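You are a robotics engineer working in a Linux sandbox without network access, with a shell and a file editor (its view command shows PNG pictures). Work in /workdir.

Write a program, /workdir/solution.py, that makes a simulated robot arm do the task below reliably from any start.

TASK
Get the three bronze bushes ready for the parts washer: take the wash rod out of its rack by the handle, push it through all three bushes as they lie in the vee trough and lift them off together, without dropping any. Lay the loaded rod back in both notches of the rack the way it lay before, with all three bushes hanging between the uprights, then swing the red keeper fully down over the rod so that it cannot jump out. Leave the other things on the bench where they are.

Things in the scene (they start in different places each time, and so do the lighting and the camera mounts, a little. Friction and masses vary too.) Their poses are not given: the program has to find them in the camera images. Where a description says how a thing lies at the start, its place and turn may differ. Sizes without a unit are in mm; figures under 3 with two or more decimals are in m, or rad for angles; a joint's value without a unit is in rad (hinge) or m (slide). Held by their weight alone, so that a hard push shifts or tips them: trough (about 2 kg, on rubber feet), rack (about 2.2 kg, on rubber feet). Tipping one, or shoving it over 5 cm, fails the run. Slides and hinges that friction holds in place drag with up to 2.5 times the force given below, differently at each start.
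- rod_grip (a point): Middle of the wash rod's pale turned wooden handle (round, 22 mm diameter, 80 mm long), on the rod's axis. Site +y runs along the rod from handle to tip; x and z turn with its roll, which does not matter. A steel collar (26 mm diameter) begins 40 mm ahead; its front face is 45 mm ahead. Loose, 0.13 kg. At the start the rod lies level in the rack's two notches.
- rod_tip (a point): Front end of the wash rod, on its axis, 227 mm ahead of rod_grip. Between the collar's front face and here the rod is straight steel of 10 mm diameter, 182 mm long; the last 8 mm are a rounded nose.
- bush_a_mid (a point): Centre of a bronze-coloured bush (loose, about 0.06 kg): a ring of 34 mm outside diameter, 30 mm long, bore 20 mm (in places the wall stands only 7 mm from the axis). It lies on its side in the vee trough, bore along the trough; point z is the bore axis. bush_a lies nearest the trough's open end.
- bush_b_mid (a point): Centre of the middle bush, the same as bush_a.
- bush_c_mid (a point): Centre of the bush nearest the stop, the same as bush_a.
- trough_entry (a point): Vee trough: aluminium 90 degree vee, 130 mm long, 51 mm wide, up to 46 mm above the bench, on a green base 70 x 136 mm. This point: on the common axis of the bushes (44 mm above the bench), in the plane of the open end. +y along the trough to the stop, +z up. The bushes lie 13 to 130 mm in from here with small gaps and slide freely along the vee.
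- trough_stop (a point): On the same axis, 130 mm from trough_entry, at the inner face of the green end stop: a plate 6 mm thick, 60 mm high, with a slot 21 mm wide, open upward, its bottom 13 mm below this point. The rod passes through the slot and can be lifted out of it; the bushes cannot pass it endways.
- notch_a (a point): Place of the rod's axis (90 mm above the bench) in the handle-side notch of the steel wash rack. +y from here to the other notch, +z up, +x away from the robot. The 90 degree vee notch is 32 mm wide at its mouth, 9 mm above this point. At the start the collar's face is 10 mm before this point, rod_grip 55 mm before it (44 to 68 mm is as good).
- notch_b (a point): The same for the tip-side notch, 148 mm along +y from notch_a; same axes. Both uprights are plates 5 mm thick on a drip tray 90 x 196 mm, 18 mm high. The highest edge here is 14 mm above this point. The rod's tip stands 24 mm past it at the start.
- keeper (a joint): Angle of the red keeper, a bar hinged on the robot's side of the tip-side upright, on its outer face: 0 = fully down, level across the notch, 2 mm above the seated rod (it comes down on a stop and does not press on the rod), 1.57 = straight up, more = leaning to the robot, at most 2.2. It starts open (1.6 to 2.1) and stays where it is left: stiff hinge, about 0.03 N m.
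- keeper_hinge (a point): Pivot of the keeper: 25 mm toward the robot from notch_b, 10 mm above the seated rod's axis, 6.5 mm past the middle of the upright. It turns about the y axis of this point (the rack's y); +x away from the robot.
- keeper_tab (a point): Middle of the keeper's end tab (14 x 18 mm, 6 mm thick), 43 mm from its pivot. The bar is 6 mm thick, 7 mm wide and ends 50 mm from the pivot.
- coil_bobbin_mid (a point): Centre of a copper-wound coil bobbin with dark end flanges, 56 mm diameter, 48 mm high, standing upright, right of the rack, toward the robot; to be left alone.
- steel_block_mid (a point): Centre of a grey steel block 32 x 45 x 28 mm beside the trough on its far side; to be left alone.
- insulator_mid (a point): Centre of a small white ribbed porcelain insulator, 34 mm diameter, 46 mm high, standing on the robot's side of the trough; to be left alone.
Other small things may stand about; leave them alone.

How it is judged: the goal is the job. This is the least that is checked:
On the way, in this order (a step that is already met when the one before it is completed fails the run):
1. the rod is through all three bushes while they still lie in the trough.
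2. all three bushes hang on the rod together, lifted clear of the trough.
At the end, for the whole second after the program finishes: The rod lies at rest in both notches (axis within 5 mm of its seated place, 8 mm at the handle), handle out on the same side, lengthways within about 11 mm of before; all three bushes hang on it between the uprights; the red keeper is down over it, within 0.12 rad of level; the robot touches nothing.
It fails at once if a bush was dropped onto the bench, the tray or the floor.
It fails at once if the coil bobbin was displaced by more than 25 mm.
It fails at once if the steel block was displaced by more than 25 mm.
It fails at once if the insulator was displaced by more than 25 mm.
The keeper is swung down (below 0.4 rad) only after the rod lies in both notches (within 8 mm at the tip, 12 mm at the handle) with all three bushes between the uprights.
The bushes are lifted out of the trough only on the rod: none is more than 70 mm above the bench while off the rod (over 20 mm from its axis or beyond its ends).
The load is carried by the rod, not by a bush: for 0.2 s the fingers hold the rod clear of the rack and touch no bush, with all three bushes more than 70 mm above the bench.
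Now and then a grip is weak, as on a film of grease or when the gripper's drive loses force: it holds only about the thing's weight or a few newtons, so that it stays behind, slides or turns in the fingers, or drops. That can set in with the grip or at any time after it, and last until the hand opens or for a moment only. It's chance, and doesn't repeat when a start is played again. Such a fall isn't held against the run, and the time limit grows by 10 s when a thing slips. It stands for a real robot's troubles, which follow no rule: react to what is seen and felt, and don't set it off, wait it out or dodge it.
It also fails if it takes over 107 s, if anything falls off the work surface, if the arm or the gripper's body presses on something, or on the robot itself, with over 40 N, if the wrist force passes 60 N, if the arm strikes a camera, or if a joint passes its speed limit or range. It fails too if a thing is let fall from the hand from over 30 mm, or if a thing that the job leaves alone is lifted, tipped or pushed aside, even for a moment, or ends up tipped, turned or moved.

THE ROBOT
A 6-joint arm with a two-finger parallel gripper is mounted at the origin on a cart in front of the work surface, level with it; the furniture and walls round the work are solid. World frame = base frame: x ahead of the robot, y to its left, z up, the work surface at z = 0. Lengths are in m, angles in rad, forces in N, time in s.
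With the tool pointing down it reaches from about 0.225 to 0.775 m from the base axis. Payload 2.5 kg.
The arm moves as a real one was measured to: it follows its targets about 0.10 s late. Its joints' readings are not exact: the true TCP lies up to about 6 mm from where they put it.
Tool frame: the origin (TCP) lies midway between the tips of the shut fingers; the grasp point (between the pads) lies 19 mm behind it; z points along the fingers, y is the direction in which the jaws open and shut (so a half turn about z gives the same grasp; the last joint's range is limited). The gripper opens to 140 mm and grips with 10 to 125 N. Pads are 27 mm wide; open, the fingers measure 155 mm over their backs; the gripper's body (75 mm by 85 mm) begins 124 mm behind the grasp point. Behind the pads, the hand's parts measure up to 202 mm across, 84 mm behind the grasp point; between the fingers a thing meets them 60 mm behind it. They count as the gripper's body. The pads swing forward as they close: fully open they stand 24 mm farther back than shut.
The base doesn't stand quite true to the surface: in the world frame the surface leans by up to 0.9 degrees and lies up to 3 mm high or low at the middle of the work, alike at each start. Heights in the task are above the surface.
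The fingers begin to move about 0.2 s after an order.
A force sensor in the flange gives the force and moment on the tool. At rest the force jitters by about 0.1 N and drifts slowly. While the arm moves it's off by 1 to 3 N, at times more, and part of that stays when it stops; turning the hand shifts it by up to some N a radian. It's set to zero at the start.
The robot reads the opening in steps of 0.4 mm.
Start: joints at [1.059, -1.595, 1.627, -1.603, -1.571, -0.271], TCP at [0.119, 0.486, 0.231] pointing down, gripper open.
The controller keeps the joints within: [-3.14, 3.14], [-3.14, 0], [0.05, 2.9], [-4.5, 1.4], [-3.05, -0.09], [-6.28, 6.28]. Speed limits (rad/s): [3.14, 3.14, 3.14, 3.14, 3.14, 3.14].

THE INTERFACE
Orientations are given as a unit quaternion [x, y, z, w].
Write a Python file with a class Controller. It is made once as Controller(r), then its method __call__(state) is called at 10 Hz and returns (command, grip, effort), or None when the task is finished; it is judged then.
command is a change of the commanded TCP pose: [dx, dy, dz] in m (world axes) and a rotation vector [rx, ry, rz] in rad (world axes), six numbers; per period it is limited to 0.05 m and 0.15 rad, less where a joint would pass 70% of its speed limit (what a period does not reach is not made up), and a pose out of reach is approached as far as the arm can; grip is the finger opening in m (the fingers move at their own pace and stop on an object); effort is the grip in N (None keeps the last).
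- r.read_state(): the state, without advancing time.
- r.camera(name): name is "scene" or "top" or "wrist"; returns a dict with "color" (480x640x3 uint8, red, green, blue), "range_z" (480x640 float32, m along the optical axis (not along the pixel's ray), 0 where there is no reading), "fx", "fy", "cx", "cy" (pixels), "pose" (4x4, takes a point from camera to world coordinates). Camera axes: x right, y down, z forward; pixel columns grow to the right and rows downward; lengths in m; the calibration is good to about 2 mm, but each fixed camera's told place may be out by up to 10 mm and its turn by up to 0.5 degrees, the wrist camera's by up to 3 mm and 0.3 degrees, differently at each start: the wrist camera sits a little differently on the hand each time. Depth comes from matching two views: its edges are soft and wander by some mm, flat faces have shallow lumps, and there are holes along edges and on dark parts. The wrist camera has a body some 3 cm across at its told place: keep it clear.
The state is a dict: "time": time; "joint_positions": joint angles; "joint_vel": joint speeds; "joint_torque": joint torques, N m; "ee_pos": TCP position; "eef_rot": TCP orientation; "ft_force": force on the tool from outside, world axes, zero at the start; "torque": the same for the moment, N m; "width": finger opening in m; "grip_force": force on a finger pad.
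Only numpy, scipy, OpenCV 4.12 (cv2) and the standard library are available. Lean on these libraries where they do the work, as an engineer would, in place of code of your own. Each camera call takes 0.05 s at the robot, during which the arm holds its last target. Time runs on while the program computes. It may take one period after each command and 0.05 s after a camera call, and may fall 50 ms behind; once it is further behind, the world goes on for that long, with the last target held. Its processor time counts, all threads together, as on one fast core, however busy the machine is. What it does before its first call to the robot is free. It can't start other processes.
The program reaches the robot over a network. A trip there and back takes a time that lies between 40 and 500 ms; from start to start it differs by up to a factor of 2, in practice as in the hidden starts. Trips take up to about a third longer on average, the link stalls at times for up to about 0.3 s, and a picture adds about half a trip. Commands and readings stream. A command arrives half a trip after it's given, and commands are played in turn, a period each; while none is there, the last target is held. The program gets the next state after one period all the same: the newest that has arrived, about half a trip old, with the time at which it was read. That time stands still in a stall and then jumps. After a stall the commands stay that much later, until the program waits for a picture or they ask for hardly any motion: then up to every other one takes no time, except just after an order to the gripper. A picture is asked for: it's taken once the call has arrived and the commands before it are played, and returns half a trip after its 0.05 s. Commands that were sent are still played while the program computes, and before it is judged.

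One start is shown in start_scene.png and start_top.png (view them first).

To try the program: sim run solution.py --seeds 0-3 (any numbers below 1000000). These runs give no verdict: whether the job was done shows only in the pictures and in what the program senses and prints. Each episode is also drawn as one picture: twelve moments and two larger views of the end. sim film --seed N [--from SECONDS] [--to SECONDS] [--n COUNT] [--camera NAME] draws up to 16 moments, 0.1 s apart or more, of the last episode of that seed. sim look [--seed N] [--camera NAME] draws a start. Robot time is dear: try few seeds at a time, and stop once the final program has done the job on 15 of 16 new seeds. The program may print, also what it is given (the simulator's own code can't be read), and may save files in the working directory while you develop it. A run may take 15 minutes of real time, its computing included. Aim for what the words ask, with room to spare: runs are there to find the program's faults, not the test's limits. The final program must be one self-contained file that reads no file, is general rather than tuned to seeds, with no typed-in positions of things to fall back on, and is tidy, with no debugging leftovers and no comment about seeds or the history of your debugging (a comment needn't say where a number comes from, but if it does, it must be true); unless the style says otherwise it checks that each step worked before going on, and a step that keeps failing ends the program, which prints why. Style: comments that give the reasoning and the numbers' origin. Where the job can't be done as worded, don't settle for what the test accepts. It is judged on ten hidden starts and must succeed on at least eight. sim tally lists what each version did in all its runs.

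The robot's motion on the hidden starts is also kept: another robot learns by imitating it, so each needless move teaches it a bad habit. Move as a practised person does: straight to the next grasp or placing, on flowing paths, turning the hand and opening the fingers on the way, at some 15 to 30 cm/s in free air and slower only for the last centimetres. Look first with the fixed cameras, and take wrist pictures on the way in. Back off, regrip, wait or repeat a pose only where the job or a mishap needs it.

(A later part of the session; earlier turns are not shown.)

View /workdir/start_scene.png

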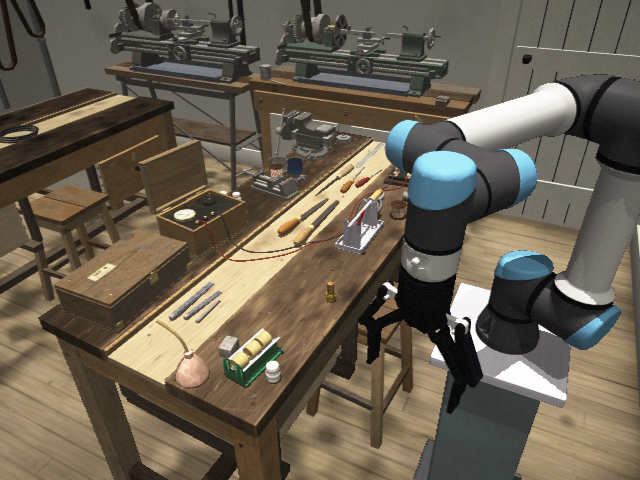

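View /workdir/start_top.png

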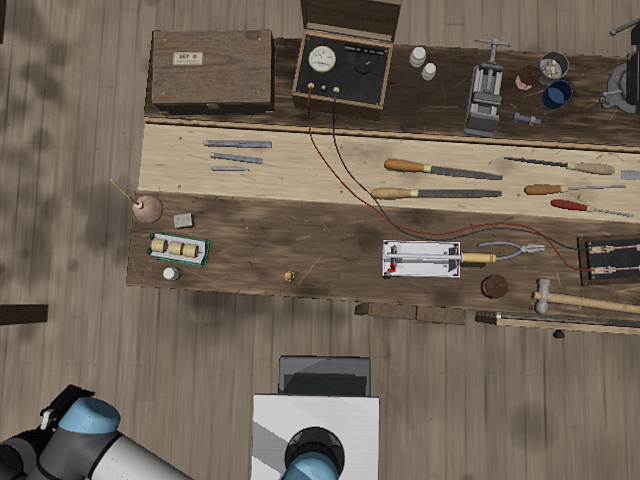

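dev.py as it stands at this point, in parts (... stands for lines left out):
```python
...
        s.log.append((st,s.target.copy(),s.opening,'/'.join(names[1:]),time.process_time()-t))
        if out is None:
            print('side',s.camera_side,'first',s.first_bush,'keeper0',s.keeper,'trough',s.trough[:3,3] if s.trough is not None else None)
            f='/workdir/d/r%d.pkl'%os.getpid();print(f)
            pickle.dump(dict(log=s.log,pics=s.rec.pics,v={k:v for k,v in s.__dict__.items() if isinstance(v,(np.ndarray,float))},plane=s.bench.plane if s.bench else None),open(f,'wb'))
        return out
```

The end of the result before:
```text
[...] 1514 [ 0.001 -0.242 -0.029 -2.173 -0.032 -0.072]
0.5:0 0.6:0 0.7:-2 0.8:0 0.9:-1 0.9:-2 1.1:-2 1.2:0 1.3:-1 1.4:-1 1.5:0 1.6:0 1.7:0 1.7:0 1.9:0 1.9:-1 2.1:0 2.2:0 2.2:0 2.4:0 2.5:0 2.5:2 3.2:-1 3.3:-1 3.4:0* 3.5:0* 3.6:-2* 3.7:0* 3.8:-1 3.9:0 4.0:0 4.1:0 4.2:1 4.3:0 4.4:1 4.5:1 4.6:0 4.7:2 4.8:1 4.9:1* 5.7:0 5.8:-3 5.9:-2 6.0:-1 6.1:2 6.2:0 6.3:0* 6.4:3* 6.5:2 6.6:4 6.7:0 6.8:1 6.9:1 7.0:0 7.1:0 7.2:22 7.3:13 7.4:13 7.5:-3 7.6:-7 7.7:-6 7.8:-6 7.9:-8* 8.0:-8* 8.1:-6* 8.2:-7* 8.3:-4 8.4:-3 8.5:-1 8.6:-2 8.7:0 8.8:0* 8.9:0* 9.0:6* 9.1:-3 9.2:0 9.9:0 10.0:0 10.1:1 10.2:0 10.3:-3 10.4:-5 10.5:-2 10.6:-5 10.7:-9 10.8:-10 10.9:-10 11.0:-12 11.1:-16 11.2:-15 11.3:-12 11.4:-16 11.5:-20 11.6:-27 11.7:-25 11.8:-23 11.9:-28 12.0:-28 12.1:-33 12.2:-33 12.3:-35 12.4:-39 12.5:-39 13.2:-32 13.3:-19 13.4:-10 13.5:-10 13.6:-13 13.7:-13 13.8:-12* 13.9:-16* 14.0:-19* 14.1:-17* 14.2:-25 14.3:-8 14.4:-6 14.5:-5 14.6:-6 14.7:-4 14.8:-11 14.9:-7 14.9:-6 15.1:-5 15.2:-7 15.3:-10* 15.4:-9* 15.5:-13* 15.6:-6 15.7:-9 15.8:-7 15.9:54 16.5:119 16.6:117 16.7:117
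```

```bash
cd /workdir; python3 - <<'E'
import pickle,numpy as np
from solution import *
np.set_printoptions(precision=2,suppress=True,linewidth=200)
for n in (1433,1509,1512,1511,1514):
  d=pickle.load(open(f'd/r{n}.pkl','rb'));V=d['v']
  print(n,[np.round(np.linalg.norm((p[1]['pose']@V['hand_in_camera']-p[2])[:3,3])*1e3,2).item() for p in d['pics'][1:]],d['plane']*1e3)
  print('  found',to_local(V['rack'],V['found'][:3,3])*1e3,(V['found'][:3,1]@V['rack'][:3,:3])*1e3, 'dh',(V['found'][2,3]-V['rack'][2,3])*1e3)
  g=[l for l in d['log'] if l[0]['grip_force']>100][1][0];print('  grasp F',g['ft_force'],g['torque'])
  k=[l[0] for l in d['log'] if 'keeper' in l[3]];print('  ',np.array([[s['ee_pos'][2]*1e3,s['ft_force'][2]] for s in k[-26:-6]]).T)
E
```

```text
1433 [0.0, 0.52, 0.39, 0.5, 0.33, 0.43, 0.43] [-4.43 -2.97 -5.06]
  found [ 0.    0.   -0.02] [ -0.   999.97   8.11] dh -0.019730101056408822
  grasp F [-3.01  1.58  3.18] [0.24 1.3  0.08]
   [[169.81 170.25 166.49 155.71 145.76 137.99 133.53 132.52 132.64 132.5  130.84 127.14 121.95 113.86 106.65 100.68  97.07  96.89  96.9   96.91]
 [  0.51  -0.61   1.59   0.47  -0.25  -0.69   1.32   1.23   0.35  -0.69   0.11   0.79   1.52   1.66   1.17   0.94  12.15  15.88  15.56  15.32]]
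1509 [0.0, 0.55, 0.4, 0.8, 0.84, 0.45, 0.48] [-8.23 -1.06 -2.99]
  found [ 0.   -0.    0.14] [  0.   999.99   5.41] dh 0.14102081630384955
  grasp F [-4.61  0.94  3.83] [0.29 0.67 0.05]
   [[168.33 168.35 168.51 168.88 169.43 170.1  170.28 167.33 159.56 150.41 141.68 135.2  133.12 132.6  129.79 124.81 118.28 111.19 105.75 102.38]
 [ -0.29  -0.41  -0.6   -0.56  -1.64  -0.28   1.25   0.71   0.12   0.51  -0.57  -0.59   1.44  -0.57   0.03   1.66   2.26   5.02  19.87  20.01]]
1512 [0.0, 0.47, 0.4, 0.74, 0.87, 0.43, 0.46] [-1.58 -2.27 -5.95]
  found [ 0.    0.   -0.35] [  0.   999.97   7.42] dh -0.3498451010897491
  grasp F [-3.97  0.85  4.6 ] [0.41 1.35 0.16]
   [[133.49 132.84 132.9  132.15 129.27 123.72 117.28 110.47 104.67 100.83  99.47  99.05  98.91  98.64  98.26  97.87  97.47  97.15  96.93  96.77]
 [  0.79   0.56  -1.21   0.02   0.27   1.84   0.86   1.31   0.91   0.57   0.89   0.99   1.15   1.19   1.2    1.01   1.07   3.48   6.71   9.63]]
1511 [0.0, 0.52, 0.4, 0.54, 0.37, 0.47, 0.46] [-4.67 -1.83 -1.87]
  found [ 0.    0.   -0.42] [  0.   999.97   8.06] dh -0.42178220732860816
  grasp F [-5.34  0.72  3.01] [0.24 1.39 0.07]
   [[101.93 101.54 101.34 101.1  100.73 100.33 100.15  99.93  99.59  99.16  98.93  98.71  98.35  97.94  97.74  97.52  97.12  96.93  96.85  96.71]
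 [  1.46   1.57   1.5    1.41   1.23   1.14   1.53   1.5    1.51   1.53   1.41   1.64   1.59   1.26   1.25   1.42   2.19   5.82   7.45   9.94]]
1514 [0.0, 0.53, 0.42, 0.74, 0.85, 0.43, 0.49] [-1.41 -2.59 -3.19]
  found [ 0.    0.   -0.84] [ -0.   999.98   6.19] dh -0.8374355814007306
  grasp F [-4.64  0.93  3.6 ] [0.34 1.64 0.16]
   [[101.66 101.55 101.21 100.82 100.48 100.33 100.05  99.65  99.26  99.16  98.8   98.42  98.07  97.94  97.61  97.21  96.93  96.86  96.68  96.47]
 [  2.17   2.59   2.37   2.45   2.2    2.22   2.4    2.45   2.4    2.22   2.53   2.21   2.36   2.     1.98   1.8    3.87   5.15   8.18  12.08]]
```

```bash
cd /workdir; cp solution.py v1.py; python3 - <<'E'
s=open('solution.py').read()
def rep(a,b):
    global s
    assert s.count(a)==1,a
    s=s.replace(a,b)
def between(a,b,new):
    global s
    i=s.index(a);j=s.index(b,i) if b else len(s)
    s=s[:i]+new+s[j:]
rep('    print("gap", gap - opening, "err", error)\n','')
rep('''FAST, SLOW, ACCEL = 0.28, 0.06, 0.7
''','''FAST, SLOW = 0.28, 0.06
# Bushes were seen to slide on a rod tilted by 11 degrees (1.9 m/s2); this stays well below that.
ACCEL = 0.7
# Moments about the hand's x axis in N m, from logged runs: the bare rod, the loaded rod, and the
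# hand's own share per m/s2 of forward acceleration and per radian of pitch.
ROD_MOMENT, LOAD_MOMENT, MOMENT_PER_ACCEL, MOMENT_PER_PITCH = 0.11, 0.31, 0.29, 2.2
''')
rep('''    """A step went wrong in a way that a new grip may mend."""
''','''    """A step went wrong in a way that a new grip may mend.

    way_back is the hand's path to where the rod last lay safely, if that is still close by."""

    def __init__(self, reason, way_back=None):
        super().__init__(reason)
        self.way_back = way_back
''')
rep('''def to_world(''','''def pitch_of(pose):
    return np.arcsin(pose[2, 1])


def pitched(pose, pitch):
    """The pose with the same origin and bearing, at another pitch."""
    return frame(pose[:3, 3], heading(np.arctan2(*pose[:2, 1]), pitch))


def to_world(''')
between('def find_rod(','def keeper_angle','''def find_rod(view, guess, bench, within=0.06):
    """The pose of the rod lying free with its handle near the guess, or None."""
    raised = view.valid & (view.points[..., 2] - bench.z(view.points) > 0.010)
    x, y, _ = view.local(guess)
    near = raised & ~view.fingers & (np.hypot(x, y) < within + HANDLE_HALF)
    for handle in blobs(view.warm & grow(near, 1), 600):
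        wood = thin(view.points[shrink(handle, 3) & near], 300)
        if len(wood) < 100:
            continue
        middle = wood.mean(0)
        _, spread, axes = np.linalg.svd(wood - middle, full_matrices=False)
        length, width = spread[:2] * np.sqrt(12 / len(wood))
        if not (0.04 < length < 0.095 and 0.008 < width < 2 * HANDLE_R):  # bushes are wider
            continue
        pose = frame(middle - 0.9 * HANDLE_R * UP, axes[0] * np.sign(axes[0] @ guess[:3, 1]))
        pose = fit_shaft(view, fit_axis(pose, wood, HANDLE_R), wood, raised)
        if pose is not None:
            top = view.cast(handle, pose, HANDLE_R)
            return pose @ shift(y=np.percentile(top[np.abs(top[:, 0]) < 0.004, 1], 99.5) - HANDLE_HALF)
    return None


def fit_shaft(view, pose, wood, raised):
    """The short handle gives the rod's direction to a few degrees; the shaft and its bushes settle it."""
    x, y, z = view.local(pose)
    cone = raised & (y > 0.06) & (y < TIP) & (np.hypot(x, z) < 0.02 + 0.12 * y) & (view.grey | view.warm)
    shaft, bronze = thin(view.points[cone], 1500), thin(view.warm[cone], 1500)
    x, y, z = to_local(pose, shaft).T
    # Hanging bushes sit some 3 mm below the rod's axis, so they count with a wider band.
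    radii, band = np.where(bronze, BUSH_R - 0.002, STEEL_R), np.where(bronze, 0.003, 0.002)

    def on_rod(dx, dz):
        return (np.abs(np.hypot(x - dx * y, z - dz * y) - radii) < band) & (z - dz * y > 0.5 * radii)

    slopes = np.arange(-0.10, 0.101, 0.0125)
    on = max((on_rod(dx, dz) for dx in slopes for dz in slopes), key=np.count_nonzero)
    if on.sum() < 25:
        return None
    return fit_axis(pose, np.vstack([wood, shaft[on]]), np.append(np.full(len(wood), HANDLE_R), radii[on]))


''')
between('def find_held_rod(','# ----------------------------------------------------------------------------------'+' planning','''def find_held_rod(view, hand):
    """The rod's pose in the hand, or None if it is not there.

    The pads keep the rod in their middle plane, so only its profile in that plane is needed."""
    x, y, z = view.local(hand)
    slab = view.valid & (np.abs(x) < 0.0025) & (np.hypot(y, z) < TIP)
    from_pads = np.hypot(y, z - GRIP_DEPTH)
    wood = slab & view.warm & (from_pads < 0.03) & (z > 0.002)
    shaft = slab & (view.grey | view.warm) & (y > 0) & (from_pads > 0.03)
    if wood.sum() < 30:
        return None
    # Columns: y, z, the surface's height over the rod's axis, and whether it is a bush's crown.
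    grip = thin(np.column_stack([y[wood], z[wood], np.full((wood.sum(), 2), [HANDLE_R, 0])]), 200)
    crown = view.warm[shaft]
    profile = thin(np.column_stack([y[shaft], z[shaft], np.where(crown, BUSH_R - 0.0025, STEEL_R), crown]), 800)

    def axis_heights(points, pitch):
        return points[:, 1] * np.cos(pitch) - points[:, 0] * np.sin(pitch) - points[:, 2]

    def on_rod(pitch):
        off = axis_heights(profile, pitch) - np.median(axis_heights(grip, pitch))
        return np.abs(off) < 0.0025 + 0.001 * profile[:, 3]

    pitch = max(np.radians(np.arange(-70, 25, 0.5)), key=lambda p: on_rod(p).sum())
    if on_rod(pitch).sum() < 40:
        return None
    points = np.vstack([grip, profile[on_rod(pitch)]])
    # The bushes' play on the rod is a third unknown.
    pitch, height, _ = least_squares(
        lambda p: np.append(axis_heights(points, p[0]) - p[1] - p[2] * points[:, 3], p[2]),
        [pitch, np.median(axis_heights(grip, pitch)), 0], loss="soft_l1", f_scale=0.0005, max_nfev=10).x
    held = frame([0, -height * np.sin(pitch), height * np.cos(pitch)], heading(0, pitch))
    x, y, z = view.local(hand @ held)
    on_top = view.valid & view.warm & (np.abs(x) < 0.004) & (z > 0.007) & (z < 0.02)
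    handle = [blob for blob in blobs(on_top, 20) if (blob & wood).any()]
    if not handle:
        return None
    front = np.percentile(view.cast(np.any(handle, 0), hand @ held, HANDLE_R)[:, 1], 99)
    return held @ shift(y=front - HANDLE_HALF)


def bronze_on(view, rod):
    """The places along the rod, a millimetre apart, at which the crown of a bush is seen."""
    x, y, z = view.local(rod)
    crown = view.valid & view.warm & (np.abs(x) < 0.007) & (z > 0.007) & (z < 0.026)
    counts = np.bincount((y[crown & (y > COLLAR_FACE) & (y < TIP + BUSH_LEN)] * 1e3).astype(int), minlength=1)
    return np.flatnonzero(counts > 4) / 1e3


def all_three(bronze):
    return len(bronze) > 2.5 * BUSH_LEN * 1e3


def fits_rack(bronze, room):
    """Whether all three bushes lie between the uprights' faces with that much room at each end."""
    return all_three(bronze) and NOTCH_A + 0.0025 + room < bronze[0] and bronze[-1] < NOTCH_B - 0.0025 - room


''')
between('class Terrain:','def underside','''class Terrain:
    """Height map of the fixed things within reach, widened by a margin for the arm's errors."""
    CELL, REACH, MARGIN = 0.002, 0.9, 0.006

    def __init__(self, bench):
        self.bench = bench
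        self.size = int(2 * self.REACH / self.CELL)
        self.raw = np.zeros((self.size, self.size), np.float32)
        self.seen = np.zeros((self.size, self.size), bool)
        self.heights = self.raw

    def cells(self, points):
        return np.clip(((points[..., :2] + self.REACH) / self.CELL).astype(int), 0, self.size - 1)

    def add_points(self, points, only_unseen=False, gain=1.0):
        cols, rows = self.cells(points).T
        heights = points[:, 2] - self.bench.z(points)
        keep = (heights > 0.012) & (heights < 0.12)  # clear of the bench's noise and of the hand
        if only_unseen:
            keep &= ~grow(self.seen, 2)[rows, cols]
        np.maximum.at(self.raw, (rows[keep], cols[keep]), gain * heights[keep])
        self.seen[rows, cols] = True

    def set_box(self, pose, xs, ys, height):
        corners = to_world(pose, [[xs[i], ys[j], 0] for i, j in ((0, 0), (0, 1), (1, 1), (1, 0))])
        cv2.fillConvexPoly(self.raw, self.cells(corners).astype(np.int32), float(height))

    def finished(self):
        """A copy of the map as it stands, with the margin added."""
        done = copy.copy(self)
        disc = cv2.getStructuringElement(cv2.MORPH_ELLIPSE, (2 * round(self.MARGIN / self.CELL) + 1,) * 2)
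        done.heights = cv2.dilate(self.raw, disc)
        return done

    def overlap(self, points):
        """How far each set of points (last but one axis) must rise to clear everything."""
        cells = self.cells(points)
        tops = self.heights[cells[..., 1], cells[..., 0]] + self.bench.z(points) + self.MARGIN
        return (tops - points[..., 2]).max(-1)


''')
rep("import cv2\n","import copy\n\nimport cv2\n")
rep('''(0.046, 0.014, 0.105), (0.056, 0.018, 0.130))
''','''(0.046, 0.014, 0.105), (0.056, 0.018, 0.130),
                                       (0.043, 0.038, 0.143))
''')
rep("np.sqrt(1.5 * ACCEL / (bends","np.sqrt(1.2 * ACCEL / (bends")
rep("    # Sink by at most 1.5 degrees a step, and round the steps off without cutting into them.\n","    # Sink by at most 1.5 degrees a step, and round the steps off without cutting into them.\n")
rep("    need = np.convolve(np.pad(need, (4, 0), \"edge\"), np.ones(5) / 5, \"valid\")","    need = np.convolve(np.pad(need, (7, 0), \"edge\"), np.ones(8) / 8, \"valid\")")
between('def easing(',None,'''def easing(poses, leave=0.0, arrive=0.0):
    """Speed limits: fast, but slow within the given distances of the path's ends."""
    places = poses[:, :3, 3]
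    limits = np.full(len(poses), FAST)
    limits[np.linalg.norm(places - places[0], axis=1) < leave] = 1.5 * SLOW
    limits[np.linalg.norm(places - places[-1], axis=1) < arrive] = SLOW
    return limits


def nearest(path, pose):
    return int(np.argmin(np.linalg.norm(path[:, :3, 3] - pose[:3, 3], axis=1)))


def keeper_stroke(rack, angle):
    """Fingertip places that come down behind the open keeper and sweep its tab over the rod."""
    # 20 mm past the upright's middle the pads cover the tab and clear the upright by 4 mm.
    hinge = rack @ shift(*HINGE) @ shift(y=0.0135)
    behind = [KEEPER_LEN * np.cos(angle) - KEEPER_HALF - FINGER_THICK - 0.008, 0, 0.038]
    # The fingers' leading corner stays on the middle of the tab; the arc ends 3.4 mm above the stop.
    arc = [[KEEPER_TAB * np.cos(a) - KEEPER_HALF * np.sin(a) - FINGER_THICK, 0,
            KEEPER_TAB * np.sin(a) + KEEPER_HALF * np.cos(a)] for a in np.linspace(min(1.15, angle + 0.3), 0.08, 7)]
    lead_in = [np.add(behind, 0.04 * UP), behind] if angle > 0.9 else [np.add(arc[0], 0.04 * UP)]
    return to_world(hinge, lead_in + arc)


# ----------------------------------------------------------------------------------- the job

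class LoadSensor:
    """The moment that the held rod puts on the wrist, freed of the hand's own inertia and tilt.

    Moments are far less noisy than forces here, and a rod that turns in the pads loses its lever."""

    def __init__(self):
        self.samples = []
        self.zero = 0.0
        self.reading = None  # (moment, its uncertainty, the hand's place), one period old

    def update(self, state):
        self.reading = None
        if self.samples and state["time"] - self.samples[-1][0] < 0.3 * PERIOD:
            return
        hand = hand_pose(state)
        self.samples = self.samples[-2:] + [(state["time"], hand, state["torque"] @ hand[:3, 0])]
        times, hands, moments = zip(*self.samples)
        if len(times) < 3 or np.diff(times).max() > 1.7 * PERIOD:
            return
        # The hand's mass lies some 0.15 m above the fingertips.
        speeds = np.diff([to_world(h, 0.15 * UP) for h in hands], axis=0) / np.diff(times)[:, None]
        accel = (speeds[1] - speeds[0]) / np.diff(times).mean()
        pitch = pitch_of(hands[1])
        moment = -moments[1] - MOMENT_PER_ACCEL * (accel @ hands[1][:3, 1]) - MOMENT_PER_PITCH * pitch
        doubt = 0.10 * np.linalg.norm(accel) + 0.3 * abs(pitch)
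        self.reading = moment - self.zero, doubt, hands[1][:3, 3]

    def tare(self, state):
        """Call at rest with an empty hand."""
        hand = hand_pose(state)
        self.zero = -state["torque"] @ hand[:3, 0] - MOMENT_PER_PITCH * pitch_of(hand)


class Controller:
    """Runs the job as a generator that yields one command per period."""

    def __init__(self, robot):
        self.robot = robot
        self.steps = self.job()
        self.load = LoadSensor()
        self.state = self.target = None
        self.opening = OPEN_WIDE
        self.hand_in_camera, self.camera_side = None, 0.0
        self.bench = self.rack = self.keeper = self.trough = self.first_bush = None
        self.top_points = self.rack_view = self.trough_view = self.terrain = self.run_up = None
        self.held = None      # the rod's pose in the hand
        self.bronze = []      # where bushes were last seen along the rod
        self.blocked = False  # threading met resistance, so the trough may have moved

    def __call__(self, state):
        self.state = state
        self.load.update(state)
        if self.target is None:
            self.target = hand_pose(state)
        try:
            return next(self.steps, None)
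        except Failure as reason:
            print(f"Stopped at {state['time']:.1f} s: {reason}")
            return None

    def job(self):
        yield from self.survey()
        rod, mishap = self.rack, None
        for attempt in range(6):
            try:
                if mishap:
                    rod = yield from self.recover(mishap)
                if not self.stowed(rod):
                    yield from self.grasp(rod, first=attempt == 0)
                    yield from self.fetch_bushes(rod)
                    yield from self.lay_in_rack()
                    yield from self.check_rack()
                break
            except Mishap as error:
                print(f"At {self.state['time']:.1f} s: {error}")
                mishap = error
        else:
            raise Failure(f"gave up after repeated mishaps, the last: {mishap}")
        yield from self.shut_keeper()
        print(f"Done at {self.state['time']:.1f} s")

    # Moving and looking

    def command(self, pose):
        turn = Rotation.from_matrix(pose[:3, :3] @ self.target[:3, :3].T).as_rotvec()
        change = np.append(pose[:3, 3] - self.target[:3, 3], turn)
        self.target = pose
        return change, self.opening, GRIP_FORCE

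    def follow(self, poses, limits=FAST, alarm=None):
        """Runs along a path. Returns False if it braked early because the alarm went off."""
        ticks = timed(poses, limits)
        for i, pose in enumerate(ticks):
            yield self.command(pose)
            if alarm and alarm():
                if i + 1 < len(ticks) and np.linalg.norm((ticks[i + 1] - pose)[:3, 3]) > 2 * SLOW * PERIOD:
                    for braked in between(pose, ticks[i + 1], [0.6, 0.85]):
                        yield self.command(braked)
                return False
        return True

    def move(self, goal, via=(), arrive=0.0):
        """A free move that backs off and ends the job if the hand runs into something."""
        path = sweep(self.target, goal, via, 0.05, 0.75)
        rest = self.state["ft_force"].copy()
        if not (yield from self.follow(path, easing(path, arrive=arrive),
                                       lambda: np.linalg.norm(self.state["ft_force"] - rest) > 25)):
            yield from self.follow(sweep(self.target, shift(z=0.05) @ self.target))
            raise Failure("the hand ran into something")

    def wait(self, done, periods):
        for _ in range(periods):
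            if done():
                return True
            yield self.command(self.target)
        return False

    def view_of(self, picture):
        hand = picture["pose"] @ self.hand_in_camera
        return View(picture, self.camera_side * hand[:3, 0]), hand

    def look(self):
        """A wrist picture and the hand's pose in it; the arm gets a period to catch up first."""
        yield self.command(self.target)
        return self.view_of(self.robot.camera("wrist"))

    def rise_to(self, goal):
        """Leaves straight up, so that the fingers clear the rod, and goes on above the keeper's height."""
        start = self.target[:3, 3]
        yield from self.move(goal, [start + max(goal[2, 3] - start[2] - 0.02, 0.02) * UP])

    def holding(self):
        # The fingers flex, so a full grip on the 22 mm handle reads about 16 mm.
        return self.opening == SHUT and 0.011 < self.state["width"] < 0.027

    def release(self):
        self.opening = 0.045
        yield self.command(self.target)
        if not (yield from self.wait(lambda: self.state["width"] > 0.028, 25)):
            raise Failure("the hand does not open")

    # Finding things

    def over_trough(self):
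        """From here the wide open hand sees the bushes ahead and the rod's run-up between its fingers."""
        return pitched(self.trough, 0) @ shift(-0.01, 0.015, 0.125)

    def over_rod(self, rod):
        """From here it sees the whole rod and, at the rack, the keeper."""
        return pitched(rod, 0) @ shift(0, 0.085, 0.10)

    def survey(self):
        """Finds things roughly from above, then exactly with the wrist camera on the way to the rod."""
        top = View(self.robot.camera("top"))
        middle, along = rough_trough(top)
        bench_z = np.median(bench_points(top, frame(np.append(middle, 0), along))[:, 2])
        rod = rough_rod(top, bench_z)
        along = along * np.sign(along[:2] @ (middle - rod[:2, 3]))  # the open end faces the rack
        self.trough = frame(np.append(middle, bench_z + TROUGH_AXIS_H), along) @ shift(y=-TROUGH_LEN / 2)

        yield from self.move(self.over_trough())
        yield self.command(self.target)
        trough_picture = self.robot.camera("wrist")
        self.hand_in_camera = np.linalg.inv(trough_picture["pose"]) @ self.target
        self.opening = OPEN_NEAR
        yield from self.move(self.over_rod(rod))
        view, hand = yield from self.look()

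        self.camera_side = camera_offset(view, hand, OPEN_NEAR)
        self.trough_view, self.rack_view = self.view_of(trough_picture)[0], self.view_of(view.picture)[0]
        self.bench = Bench(np.vstack([bench_points(self.trough_view, self.trough), bench_points(self.rack_view, rod)]))
        found = find_rod(self.rack_view, rod, self.bench)
        if found is None:
            raise Failure("the wrist camera does not find the rod")
        self.rack = self.bench.level(found, SEAT_H)
        # The rod, seen by both cameras, shows by how much the fixed one is out.
        self.top_points = top.points[top.valid] + (self.rack - rod)[:3, 3]

    def map_bench(self, drift):
        """Places the trough and draws the height maps."""
        trough, self.first_bush = find_trough(self.trough_view, self.trough, self.bench)
        self.trough = trough @ shift(x=drift)
        self.keeper = keeper_angle(self.rack_view, self.rack)
        terrain = Terrain(self.bench)
        for view in (self.trough_view, self.rack_view):
            terrain.add_points(view.points[::2, ::2][view.scenery()[::2, ::2]])
        # The far camera fills the gaps; its blur takes up to a third off the height of slim things.
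        terrain.add_points(self.top_points, only_unseen=True, gain=1.5)
        # Rack and trough are drawn from their sizes, which also wipes the rod off the map.
        terrain.set_box(self.rack, (-0.03, 0.03), (-0.06, NOTCH_A), 0.05)
        terrain.set_box(self.rack, (-0.065, 0.05), (NOTCH_A - 0.03, NOTCH_B + 0.045), 0.0)
        terrain.set_box(self.rack, (-0.045, 0.045), (NOTCH_A - 0.024, NOTCH_B + 0.024), 0.018)
        terrain.set_box(self.rack, (-0.027, 0.027), (NOTCH_A - 0.0025, NOTCH_A + 0.0025), SEAT_H + 0.009)
        terrain.set_box(self.rack, (-0.031, 0.027), (NOTCH_B - 0.0025, NOTCH_B + 0.011), SEAT_H + 0.014)
        lean = min(KEEPER_LEN * np.cos(2.2 if self.keeper is None else self.keeper + 0.05), 0)
        terrain.set_box(self.rack, (HINGE[0] + lean - KEEPER_HALF, HINGE[0] + KEEPER_HALF),
                        (NOTCH_B + 0.003, NOTCH_B + 0.022), SEAT_H + HINGE[2] + KEEPER_LEN)
        terrain.set_box(self.trough, (-0.04, 0.04), (-0.015, TROUGH_LEN), 0.0)
        self.run_up = terrain.finished()  # without the trough, which the rod is meant to enter
        terrain.set_box(self.trough, (-0.03, 0.03), (0, TROUGH_LEN + 0.006), TROUGH_AXIS_H + BUSH_R)
        self.terrain = terrain.finished()

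    def seated(self, rod):
        """Whether the rod lies in both notches; the camera's own error is some 2 mm."""
        off = to_local(self.rack, to_world(rod, [[0, NOTCH_A, 0], [0, NOTCH_B, 0]])) - [[0, NOTCH_A, 0], [0, NOTCH_B, 0]]
        return bool((np.abs(off) < [0.004, 0.008, 0.005]).all())

    def stowed(self, rod):
        return self.seated(rod) and fits_rack(self.bronze, -0.003)

    def tip_in_trough(self, rod):
        """How far in from the trough's entry the rod's tip is, or None if it does not lie in the vee."""
        x, y, z = to_local(self.trough, to_world(rod, [0, TIP, 0]))
        aligned = abs(rod[:3, 1] @ self.trough[:3, 0]) < 0.25
        return y if aligned and abs(x) < 0.012 and -0.008 < z < 0.03 and y > self.first_bush else None

    # The steps

    def grasp(self, rod, first):
        """Grips the handle from above, no deeper than keeps the fingertips 4 mm off the bench."""
        grip = to_world(rod, [0, GRIP_AHEAD, 0])
        depth = np.clip(grip[2] - self.bench.z(grip) - 0.004 - 0.014 * abs(rod[2, 1]), 0.007, GRIP_DEPTH)
        self.held = shift(y=-GRIP_AHEAD, z=depth)
        hand = rod @ np.linalg.inv(self.held)
        above = hand[:3, 3] + np.clip(self.target[2, 3] - hand[2, 3] - 0.04, 0.06, 0.2) * UP
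        yield from self.move(hand, [above], arrive=0.01)
        self.opening = SHUT
        if first:
            # The fingers take 0.2 s to start, which leaves time for a close look at the rod. It
            # shows how far the hand strays sideways on coming down, here as at the trough.
            view, _ = yield from self.look()
            self.load.tare(self.robot.read_state())
            close = find_rod(view, self.rack, self.bench)
            drift = 0.0 if close is None else to_local(self.rack, to_world(close, [0, NOTCH_A, 0]))[0]
            self.drift = float(np.clip(drift, -0.004, 0.004))
            self.rack = self.rack @ shift(x=self.drift)
            yield self.command(self.target)
            self.map_bench(self.drift)
        yield self.command(self.target)
        # A grip that stays weak is found out when the rod is lifted.
        yield from self.wait(lambda: self.state["grip_force"] > 0.7 * GRIP_FORCE, 12)
        if not self.holding():
            raise Mishap("the handle is not between the pads")

    def check_hold(self, way_back=None):
        """Checks in a picture that the rod still sits in the hand as it did; returns the bronze seen."""
        view, hand = yield from self.look()
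        seen = find_held_rod(view, hand)
        if seen is None:
            raise Mishap("the rod is no longer in the hand", way_back)
        bronze = bronze_on(view, hand @ seen)
        turned = abs(pitch_of(seen) - pitch_of(self.held))
        if turned > np.radians(3) or np.linalg.norm((seen - self.held)[:3, 3]) > 0.005:
            raise Mishap("the rod has slipped in the hand", way_back)
        # The bare steel gives the pitch to half a degree; bushes hide too much of it.
        if not len(bronze) and (turned > np.radians(0.9) or abs((seen - self.held)[2, 3]) > 0.002):
            self.held = seen
        return bronze

    def carry(self, rod, loaded, retrace=0.0):
        """Takes the held rod to a pose over everything in between, feeling for a slip on the way.

        Within the distance retrace of the start, a rod that slips is taken back the way it came."""
        shapes = [HANDLE_SHAPE, STEEL_SHAPE] + [LOAD_SHAPE] * loaded
        shape = np.vstack([HAND_SHAPE, to_world(self.held, np.vstack(shapes))])
        path = hop(self.target, rod @ np.linalg.inv(self.held), shape, self.terrain)
        start, end = path[[0, -1], :3, 3]
        # Lifting off gently lets the wrist feel the load before the hand moves on.
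        limits = easing(path, 0.03, 0.012)
        expected, slack = (LOAD_MOMENT, 0.12) if loaded else (ROD_MOMENT, 0.07)

        def slipping():
            nonlocal expected
            if not self.holding():
                return True
            if self.load.reading is None:
                return False
            moment, doubt, place = self.load.reading
            if min(np.linalg.norm(place - start), np.linalg.norm(place - end)) < 0.012:
                return False  # the rod may still, or already, be resting on something
            surprise = moment - expected
            expected += 0.15 * surprise
            return abs(surprise) > slack + doubt

        done = 0
        while not (yield from self.follow(path[done:], limits[done:], slipping)):
            done = min(nearest(path, self.target), len(path) - 3)
            close = np.linalg.norm(self.target[:2, 3] - start[:2]) < retrace
            way_back = path[max(done, 2)::-1] if close else None
            bronze = yield from self.check_hold(way_back)
            if loaded and not len(bronze):
                raise Mishap("the bushes are not on the rod", way_back)
            slack *= 2

    def level_out(self):
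        """Raises the tip, straight up, to a little above level, so that no bush slides off it."""
        rod = self.target @ self.held
        level = pitched(rod, np.radians(3))
        level[:2, 3] += (to_world(rod, [0, TIP, 0]) - to_world(level, [0, TIP, 0]))[:2]
        level[2, 3] += 0.01 + max((rod[2, 1] - level[2, 1]) * TIP, 0)
        yield from self.follow(sweep(self.target, level @ np.linalg.inv(self.held)), 0.5 * FAST)

    def plan_threading(self):
        shape = np.vstack([to_local(self.held, HAND_SHAPE), HANDLE_SHAPE])
        return threading(self.trough, self.first_bush, shape, self.run_up)

    def rest_in_trough(self):
        """Lowers the rod with its bushes, wherever they have slid to, back into the vee."""
        # The last bush comes to lie 10 mm short of the stop, unless the collar then enters the vee.
        tip = min(TROUGH_LEN - 0.010 + TIP - self.bronze[-1], TIP - COLLAR_FACE + 0.003)
        self.first_bush = max(tip - TIP + self.bronze[0], 0.002)
        rods, tips = self.plan_threading()
        rod = rods[np.argmin(np.abs(tips - tip))] @ shift(y=max(tip - tips[-1], 0))
        yield from self.carry(rod, loaded=True)
        return tip

    def fetch_bushes(self, rod):
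        """From wherever the rod was picked up, gets all three bushes to their place on it."""
        tip = self.tip_in_trough(rod)
        if tip is not None:
            if len(self.bronze):
                self.first_bush = max(tip - TIP + self.bronze[0], 0.002)
        elif len(self.bronze):
            if not all_three(self.bronze):
                raise Failure("a bush has come off the rod")
            yield from self.level_out()
            if fits_rack(self.bronze, 0.006):
                return
            tip = yield from self.rest_in_trough()
        else:
            rods, tips = self.plan_threading()
            yield from self.carry(rods[0], loaded=False, retrace=0.14 * self.seated(rod))
            yield from self.check_hold()
            tip = tips[0]
        yield from self.push_through(tip)

    def push_through(self, tip):
        """Runs the rod from the given depth of its tip to the full depth."""
        rods, tips = self.plan_threading()
        path = rods @ np.linalg.inv(self.held)
        done = min(np.searchsorted(tips, tip), len(tips) - 1)
        if done or np.abs(path[0] - self.target).max() > 1e-4:
            yield from self.follow(sweep(self.target, path[done]), SLOW)
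        forward = self.trough[:3, 1]
        rest = self.state["ft_force"] @ forward
        # Sliding all the bushes takes under 1 N. The tip can butt against one until it is in the last.
        limits = np.where(tips < TROUGH_LEN - BUSH_LEN + 0.008, 0.05, 0.09)
        if done < len(tips) - 2 and not (yield from self.follow(
                path[done:], limits[done:], lambda: rest - self.state["ft_force"] @ forward > 6)):
            self.blocked = True
            yield from self.follow(path[max(nearest(path, self.target), 2)::-1], 0.09)
            raise Mishap("the rod does not go through")
        bronze = yield from self.check_hold(way_back=path[:0])
        # The camera sees the first 90 mm of the steel: the first bush and part of the second.
        if len(bronze) < 1.2 * BUSH_LEN * 1e3:
            self.blocked = True
            raise Mishap("the rod has missed the bushes")
        self.bronze = bronze[0] + np.arange(0, 3 * BUSH_LEN, 0.001)

    def lay_in_rack(self):
        from_trough = self.tip_in_trough(self.target @ self.held) is not None
        # Stopping 1 mm high keeps the stiff arm from pressing the rod into the notches.
        yield from self.carry(self.rack @ shift(z=0.001), loaded=True, retrace=0.05 * from_trough)
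        yield from self.release()

    def check_rack(self):
        """On the way to the keeper, checks that rod and bushes lie as they should."""
        yield from self.rise_to(self.rack @ shift(0, 0.11, 0.085))
        view, _ = yield from self.look()
        rod = find_rod(view, self.rack, self.bench)
        self.bronze = [] if rod is None else bronze_on(view, rod)
        self.keeper = keeper_angle(view, self.rack) or self.keeper
        if rod is None or not self.stowed(rod):
            raise Mishap("the loaded rod does not lie properly in the rack")

    def shut_keeper(self):
        self.opening = SHUT
        angle = 2.2 if self.keeper is None else self.keeper
        for _ in range(3):
            stroke = keeper_stroke(self.rack, angle)
            goal = frame(stroke[-1], self.rack[:3, 1])
            path = sweep(self.target, goal, stroke[:-1], 0.03)
            near = np.linalg.norm(path[:, :3, 3] - to_world(self.rack, HINGE), axis=1) < 0.065
            rest = self.state["ft_force"].copy()

            def pressing(force):
                return np.linalg.norm(self.state["ft_force"] - rest) > force

            # The hinge takes under 2 N at the tab; the arm is stiff (over 10 N/mm), so the last
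            # millimetres, down to the keeper's stop, are felt for at 4 mm/s.
            limits = np.minimum(np.where(near, 0.09, FAST), easing(path, arrive=0.008))
            if (yield from self.follow(path, limits, lambda: pressing(15))):
                for _ in range(20):
                    if pressing(5.5):
                        break
                    yield self.command(shift(z=-0.0004) @ self.target)
            yield from self.rise_to(goal @ shift(0, -0.04, 0.065))
            view, _ = yield from self.look()
            angle = keeper_angle(view, self.rack)
            if angle is None:
                raise Failure("the keeper is not to be seen")
            if angle < 0.09:
                return
        raise Failure("the keeper does not go down")

    # After a mishap

    def recover(self, mishap):
        """Puts the rod down if it is still in the hand, and finds it again. Returns its pose."""
        rod = self.target @ self.held if self.opening == SHUT else self.rack
        if self.holding():
            if mishap.way_back is None:
                yield from self.put_away()
            elif len(mishap.way_back):
                yield from self.follow(mishap.way_back, easing(mishap.way_back, arrive=0.03))
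            rod = self.target @ self.held
        if self.opening == SHUT:
            yield from self.release()
        rod = yield from self.search(rod)
        if self.blocked and not len(self.bronze):
            yield from self.move(self.over_trough())
            self.trough_view, _ = yield from self.look()
            self.map_bench(self.drift)
            yield from self.move(self.over_rod(rod))
        self.blocked = False
        self.load.tare(self.state)
        return rod

    def put_away(self):
        """Takes the rod to its rack, or with its bushes to the trough, if the grip will still bear it."""
        view, hand = yield from self.look()
        seen = find_held_rod(view, hand)
        if seen is None:
            yield from self.set_down()
            return
        self.held = seen
        yield from self.level_out()
        view, hand = yield from self.look()
        seen = find_held_rod(view, hand)
        firm = seen is not None and abs(pitch_of(seen) - pitch_of(self.held)) < np.radians(2.5)
        self.held = self.held if seen is None else seen
        self.bronze = bronze_on(view, hand @ self.held)
        if firm and not len(self.bronze):
            yield from self.carry(self.rack @ shift(z=0.003), loaded=False)
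        elif firm and all_three(self.bronze):
            yield from self.rest_in_trough()
        else:
            yield from self.set_down()

    def set_down(self):
        """With the tip trailing, lowers the handle to the nearest free place on the bench."""
        rod = self.target @ self.held
        tip, bearing = to_world(rod, [0, TIP, 0]), np.arctan2(*rod[:2, 1])
        self.held = shift(y=-GRIP_AHEAD, z=GRIP_DEPTH)
        shape = np.vstack([to_local(self.held, HAND_SHAPE * [1.6, 1, 1]), HANDLE_SHAPE])
        spots = []
        # The handle swings only away from the robot, as the bench's edge is close on the near side.
        for swing in np.radians(np.arange(0, 41, 5)):
            for slide in np.arange(-0.09, 0.061, 0.015):
                spot = frame(tip, heading(bearing - swing)) @ shift(y=slide - TIP)
                spot = self.bench.level(spot, GRIP_DEPTH + Terrain.MARGIN)
                rise = max(self.terrain.overlap(to_world(spot, shape)), 0)
                propped = max(self.terrain.overlap(to_world(spot, STEEL_SHAPE)), 0)
                spots.append((10 * rise + 2 * propped + TIP * swing + abs(slide), shift(z=rise) @ spot))
        goal = min(spots, key=lambda spot: spot[0])[1] @ np.linalg.inv(self.held)
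        path = hop(self.target, goal, to_world(self.held, shape), self.terrain)
        rest = self.state["ft_force"].copy()
        yield from self.follow(path, np.minimum(easing(path, arrive=0.02), 0.5 * FAST),
                               lambda: np.linalg.norm(self.state["ft_force"] - rest) > 12)

    def search(self, guess):
        """Looks for the rod where it was last known, then further along the way to rack and trough."""
        last = self.bench.level(guess, SEAT_H)
        for place in (last, last @ shift(y=-0.12), last @ shift(y=0.12)):
            yield from self.rise_to(self.over_rod(place))
            self.opening = 0.09
            yield from self.wait(lambda: self.state["width"] > 0.08, 10)
            view, _ = yield from self.look()
            rod = find_rod(view, place, self.bench, within=0.2)
            if rod is not None and np.linalg.norm((rod - place)[:2, 3]) > 0.03:
                yield from self.move(self.over_rod(self.bench.level(rod, SEAT_H)))
                view, _ = yield from self.look()
                rod = find_rod(view, rod, self.bench)
            if rod is not None:
                self.bronze = bronze_on(view, rod)
                self.keeper = keeper_angle(view, self.rack) or self.keeper
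                self.opening = 0.045
                return self.bench.level(rod, SEAT_H) if self.seated(rod) else rod
        raise Failure("the rod is lost")
''')
rep("self.hand_in_camera, self.camera_side = None, 0.0","self.hand_in_camera, self.camera_side, self.drift = None, 0.0, 0.0")
rep("def map_bench(self, drift):","def map_bench(self):")
rep("trough @ shift(x=drift)","trough @ shift(x=self.drift)")
s=s.replace("self.map_bench(self.drift)","self.map_bench()")
open('solution.py','w').write(s)
E
cat > dev.py <<'E'
exec(open('/workdir/solution.py').read())
import pickle,os,time,traceback,json
np.set_printoptions(precision=4,suppress=True,linewidth=150)
Base=Controller
FAULT=json.load(open('/workdir/fault.json')) if os.path.exists('/workdir/fault.json') else None
_fh=find_held_rod
def find_held_rod(v,h):
    s=_fh(v,h)
    if s is not None:
        b=bronze_on(v,h@s);print('  held',(s[1:3,3]*1e3).round(1),'pitch',np.degrees(pitch_of(s)).round(2),'bronze',(len(b),b[[0,-1]]) if len(b) else None)
    else: print('  held None')
    return s
_fr=find_rod
def find_rod(v,g,b,within=.06):
    s=_fr(v,g,b,within)
    if s is not None:
        br=bronze_on(v,s);print('  rod',(to_local(g,to_world(s,[[0,.055,0],[0,.203,0]]))*1e3).round(1).tolist(),'z',s[2,3].round(3),'bronze',(len(br),br[[0,-1]]) if len(br) else None)
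    else: print('  rod None')
    return s
_th=threading
def threading(*a):
    r,t=_th(*a)
    if abs(r[0,2,1])>.01:print('  tilt',np.degrees(np.arcsin(r[::8,2,1])).round(),'yaw',np.degrees(r[0,:3,1]@a[0][:3,0]).round())
    return r,t
_ka=keeper_angle
def keeper_angle(*a):
    k=_ka(*a);print('  keeper',k and round(k,3));return k
class Rec:
    def __init__(s,r): s.r=r; s.pics=[]
    def camera(s,n):
        p=s.r.camera(n); s.pics.append((n,p,s.c.target.copy(),s.c.state['time'])); return p
    def read_state(s): return s.r.read_state()
class Controller(Base):
    def __init__(s,r):
        s.rec=Rec(r); s.rec.c=s; Base.__init__(s,s.rec); s.log=[]; s.n=0; s.over=False; s.loads=[]
    def __call__(s,st):
        t=time.process_time()
        try: out=Base.__call__(s,st)
        except Exception: print(traceback.format_exc()); out=None
        g=s.steps;names=[]
        while g is not None: names.append(g.gi_code.co_name); g=g.gi_yieldfrom
        nm='/'.join(names[1:])
        if FAULT and out is not None and not s.over:
            if s.n or FAULT['in'] in nm: s.n+=1
            if s.n>FAULT['at']:
                if s.opening>0 or s.n>FAULT['at']+FAULT['len']: s.over=True
                else: out=(out[0],FAULT['w'],10.)
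        s.log.append((st,s.target.copy(),s.opening,nm+(' L%.2f~%.2f'%s.load.reading[:2] if s.load.reading else ''),time.process_time()-t))
        if out is None:
            print('side %.4f drift %.4f'%(s.camera_side,s.drift),'first',s.first_bush)
            f='/workdir/d/r%d.pkl'%os.getpid();print(f)
            pickle.dump(dict(log=s.log,pics=s.rec.pics,v={k:v for k,v in s.__dict__.items() if isinstance(v,(np.ndarray,float))},plane=s.bench.plane if s.bench else None),open(f,'wb'))
        return out
E
sim run dev.py --seeds 0,5,10,21
```

```text
seed 0: ran (22.73 s, 0.06 s of it while the program computed)
  peaks (forces smoothed over 0.04 s; joint_speed as a share of its limit): {'wrist_N': 14.48, 'joint_speed': 0.28}
  printed:
      rod [[-5.0, 54.2, -8.8], [-8.4, 202.2, -8.2]] z 0.083 bronze None
      rod [[-0.8, 55.3, 1.5], [-0.9, 203.3, 2.5]] z 0.085 bronze None
      keeper 1.569
      tilt [-4. -3. -2. -2. -0. -0. -0. -0. -0. -0. -0.] yaw -3.0
      held [-20.   16.4] pitch 0.22 bronze None
      tilt [-4. -3. -2. -2. -0. -0. -0. -0. -0. -0. -0.] yaw -3.0
      held [-20.   16.5] pitch 0.2 bronze (64, array([0.068, 0.133]))
      rod [[1.4, 54.8, -0.8], [1.4, 202.8, -1.1]] z 0.083 bronze (95, array([0.068, 0.171]))
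      keeper 1.558
      keeper 0.012
    Done at 21.1 s
    side 0.0000 drift -0.0008 first 0.02105868243211155
    /workdir/d/r1671.pkl
seed 5: ran (6.22 s)
  peaks (forces smoothed over 0.04 s; joint_speed as a share of its limit): {'wrist_N': 2.89, 'joint_speed': 0.23}
  printed:
      rod None
    Stopped at 4.5 s: the wrist camera does not find the rod
    side 0.0000 drift 0.0000 first None
    /workdir/d/r1673.pkl
seed 10: ran (6.95 s)
  peaks (forces smoothed over 0.04 s; joint_speed as a share of its limit): {'wrist_N': 2.93, 'joint_speed': 0.23}
  printed:
      rod None
    Stopped at 5.2 s: the wrist camera does not find the rod
    side 0.0024 drift 0.0000 first None
    /workdir/d/r1676.pkl
seed 21: ran (26.95 s, 0.07 s of it while the program computed)
  peaks (forces smoothed over 0.04 s; joint_speed as a share of its limit): {'wrist_N': 15.75, 'joint_speed': 0.21}
  printed:
      rod [[-6.0, 48.3, -20.9], [-7.0, 196.3, -20.1]] z 0.086 bronze None
      rod None
      keeper 1.809
      tilt [-8. -8. -7. -2. -0. -0. -0. -0. -0. -0. -0.] yaw -6.0
      held [-20.  15.] pitch 0.19 bronze None
      tilt [-8. -8. -7. -2. -0. -0. -0. -0. -0. -0. -0.] yaw -6.0
      held [-19.5  14.8] pitch 0.47 bronze (63, array([0.075, 0.138]))
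      rod None
      keeper 1.805
    At 18.3 s: the loaded rod does not lie properly in the rack
      rod [[-0.6, 54.8, -1.6], [-0.9, 202.8, -2.0]] z 0.085 bronze (92, array([0.076, 0.176]))
      keeper 1.803
      keeper -0.003
    Done at 25.2 s
    side -0.0007 drift 0.0000 first 0.023518538834626818
    /workdir/d/r1674.pkl
seed 0 drawn, picture: /workdir/pics/film_14_0.png
seed 5 drawn, picture: /workdir/pics/film_14_5.png
seed 10 drawn, picture: /workdir/pics/film_14_10.png
seed 21 drawn, picture: /workdir/pics/film_14_21.png
4 run
```

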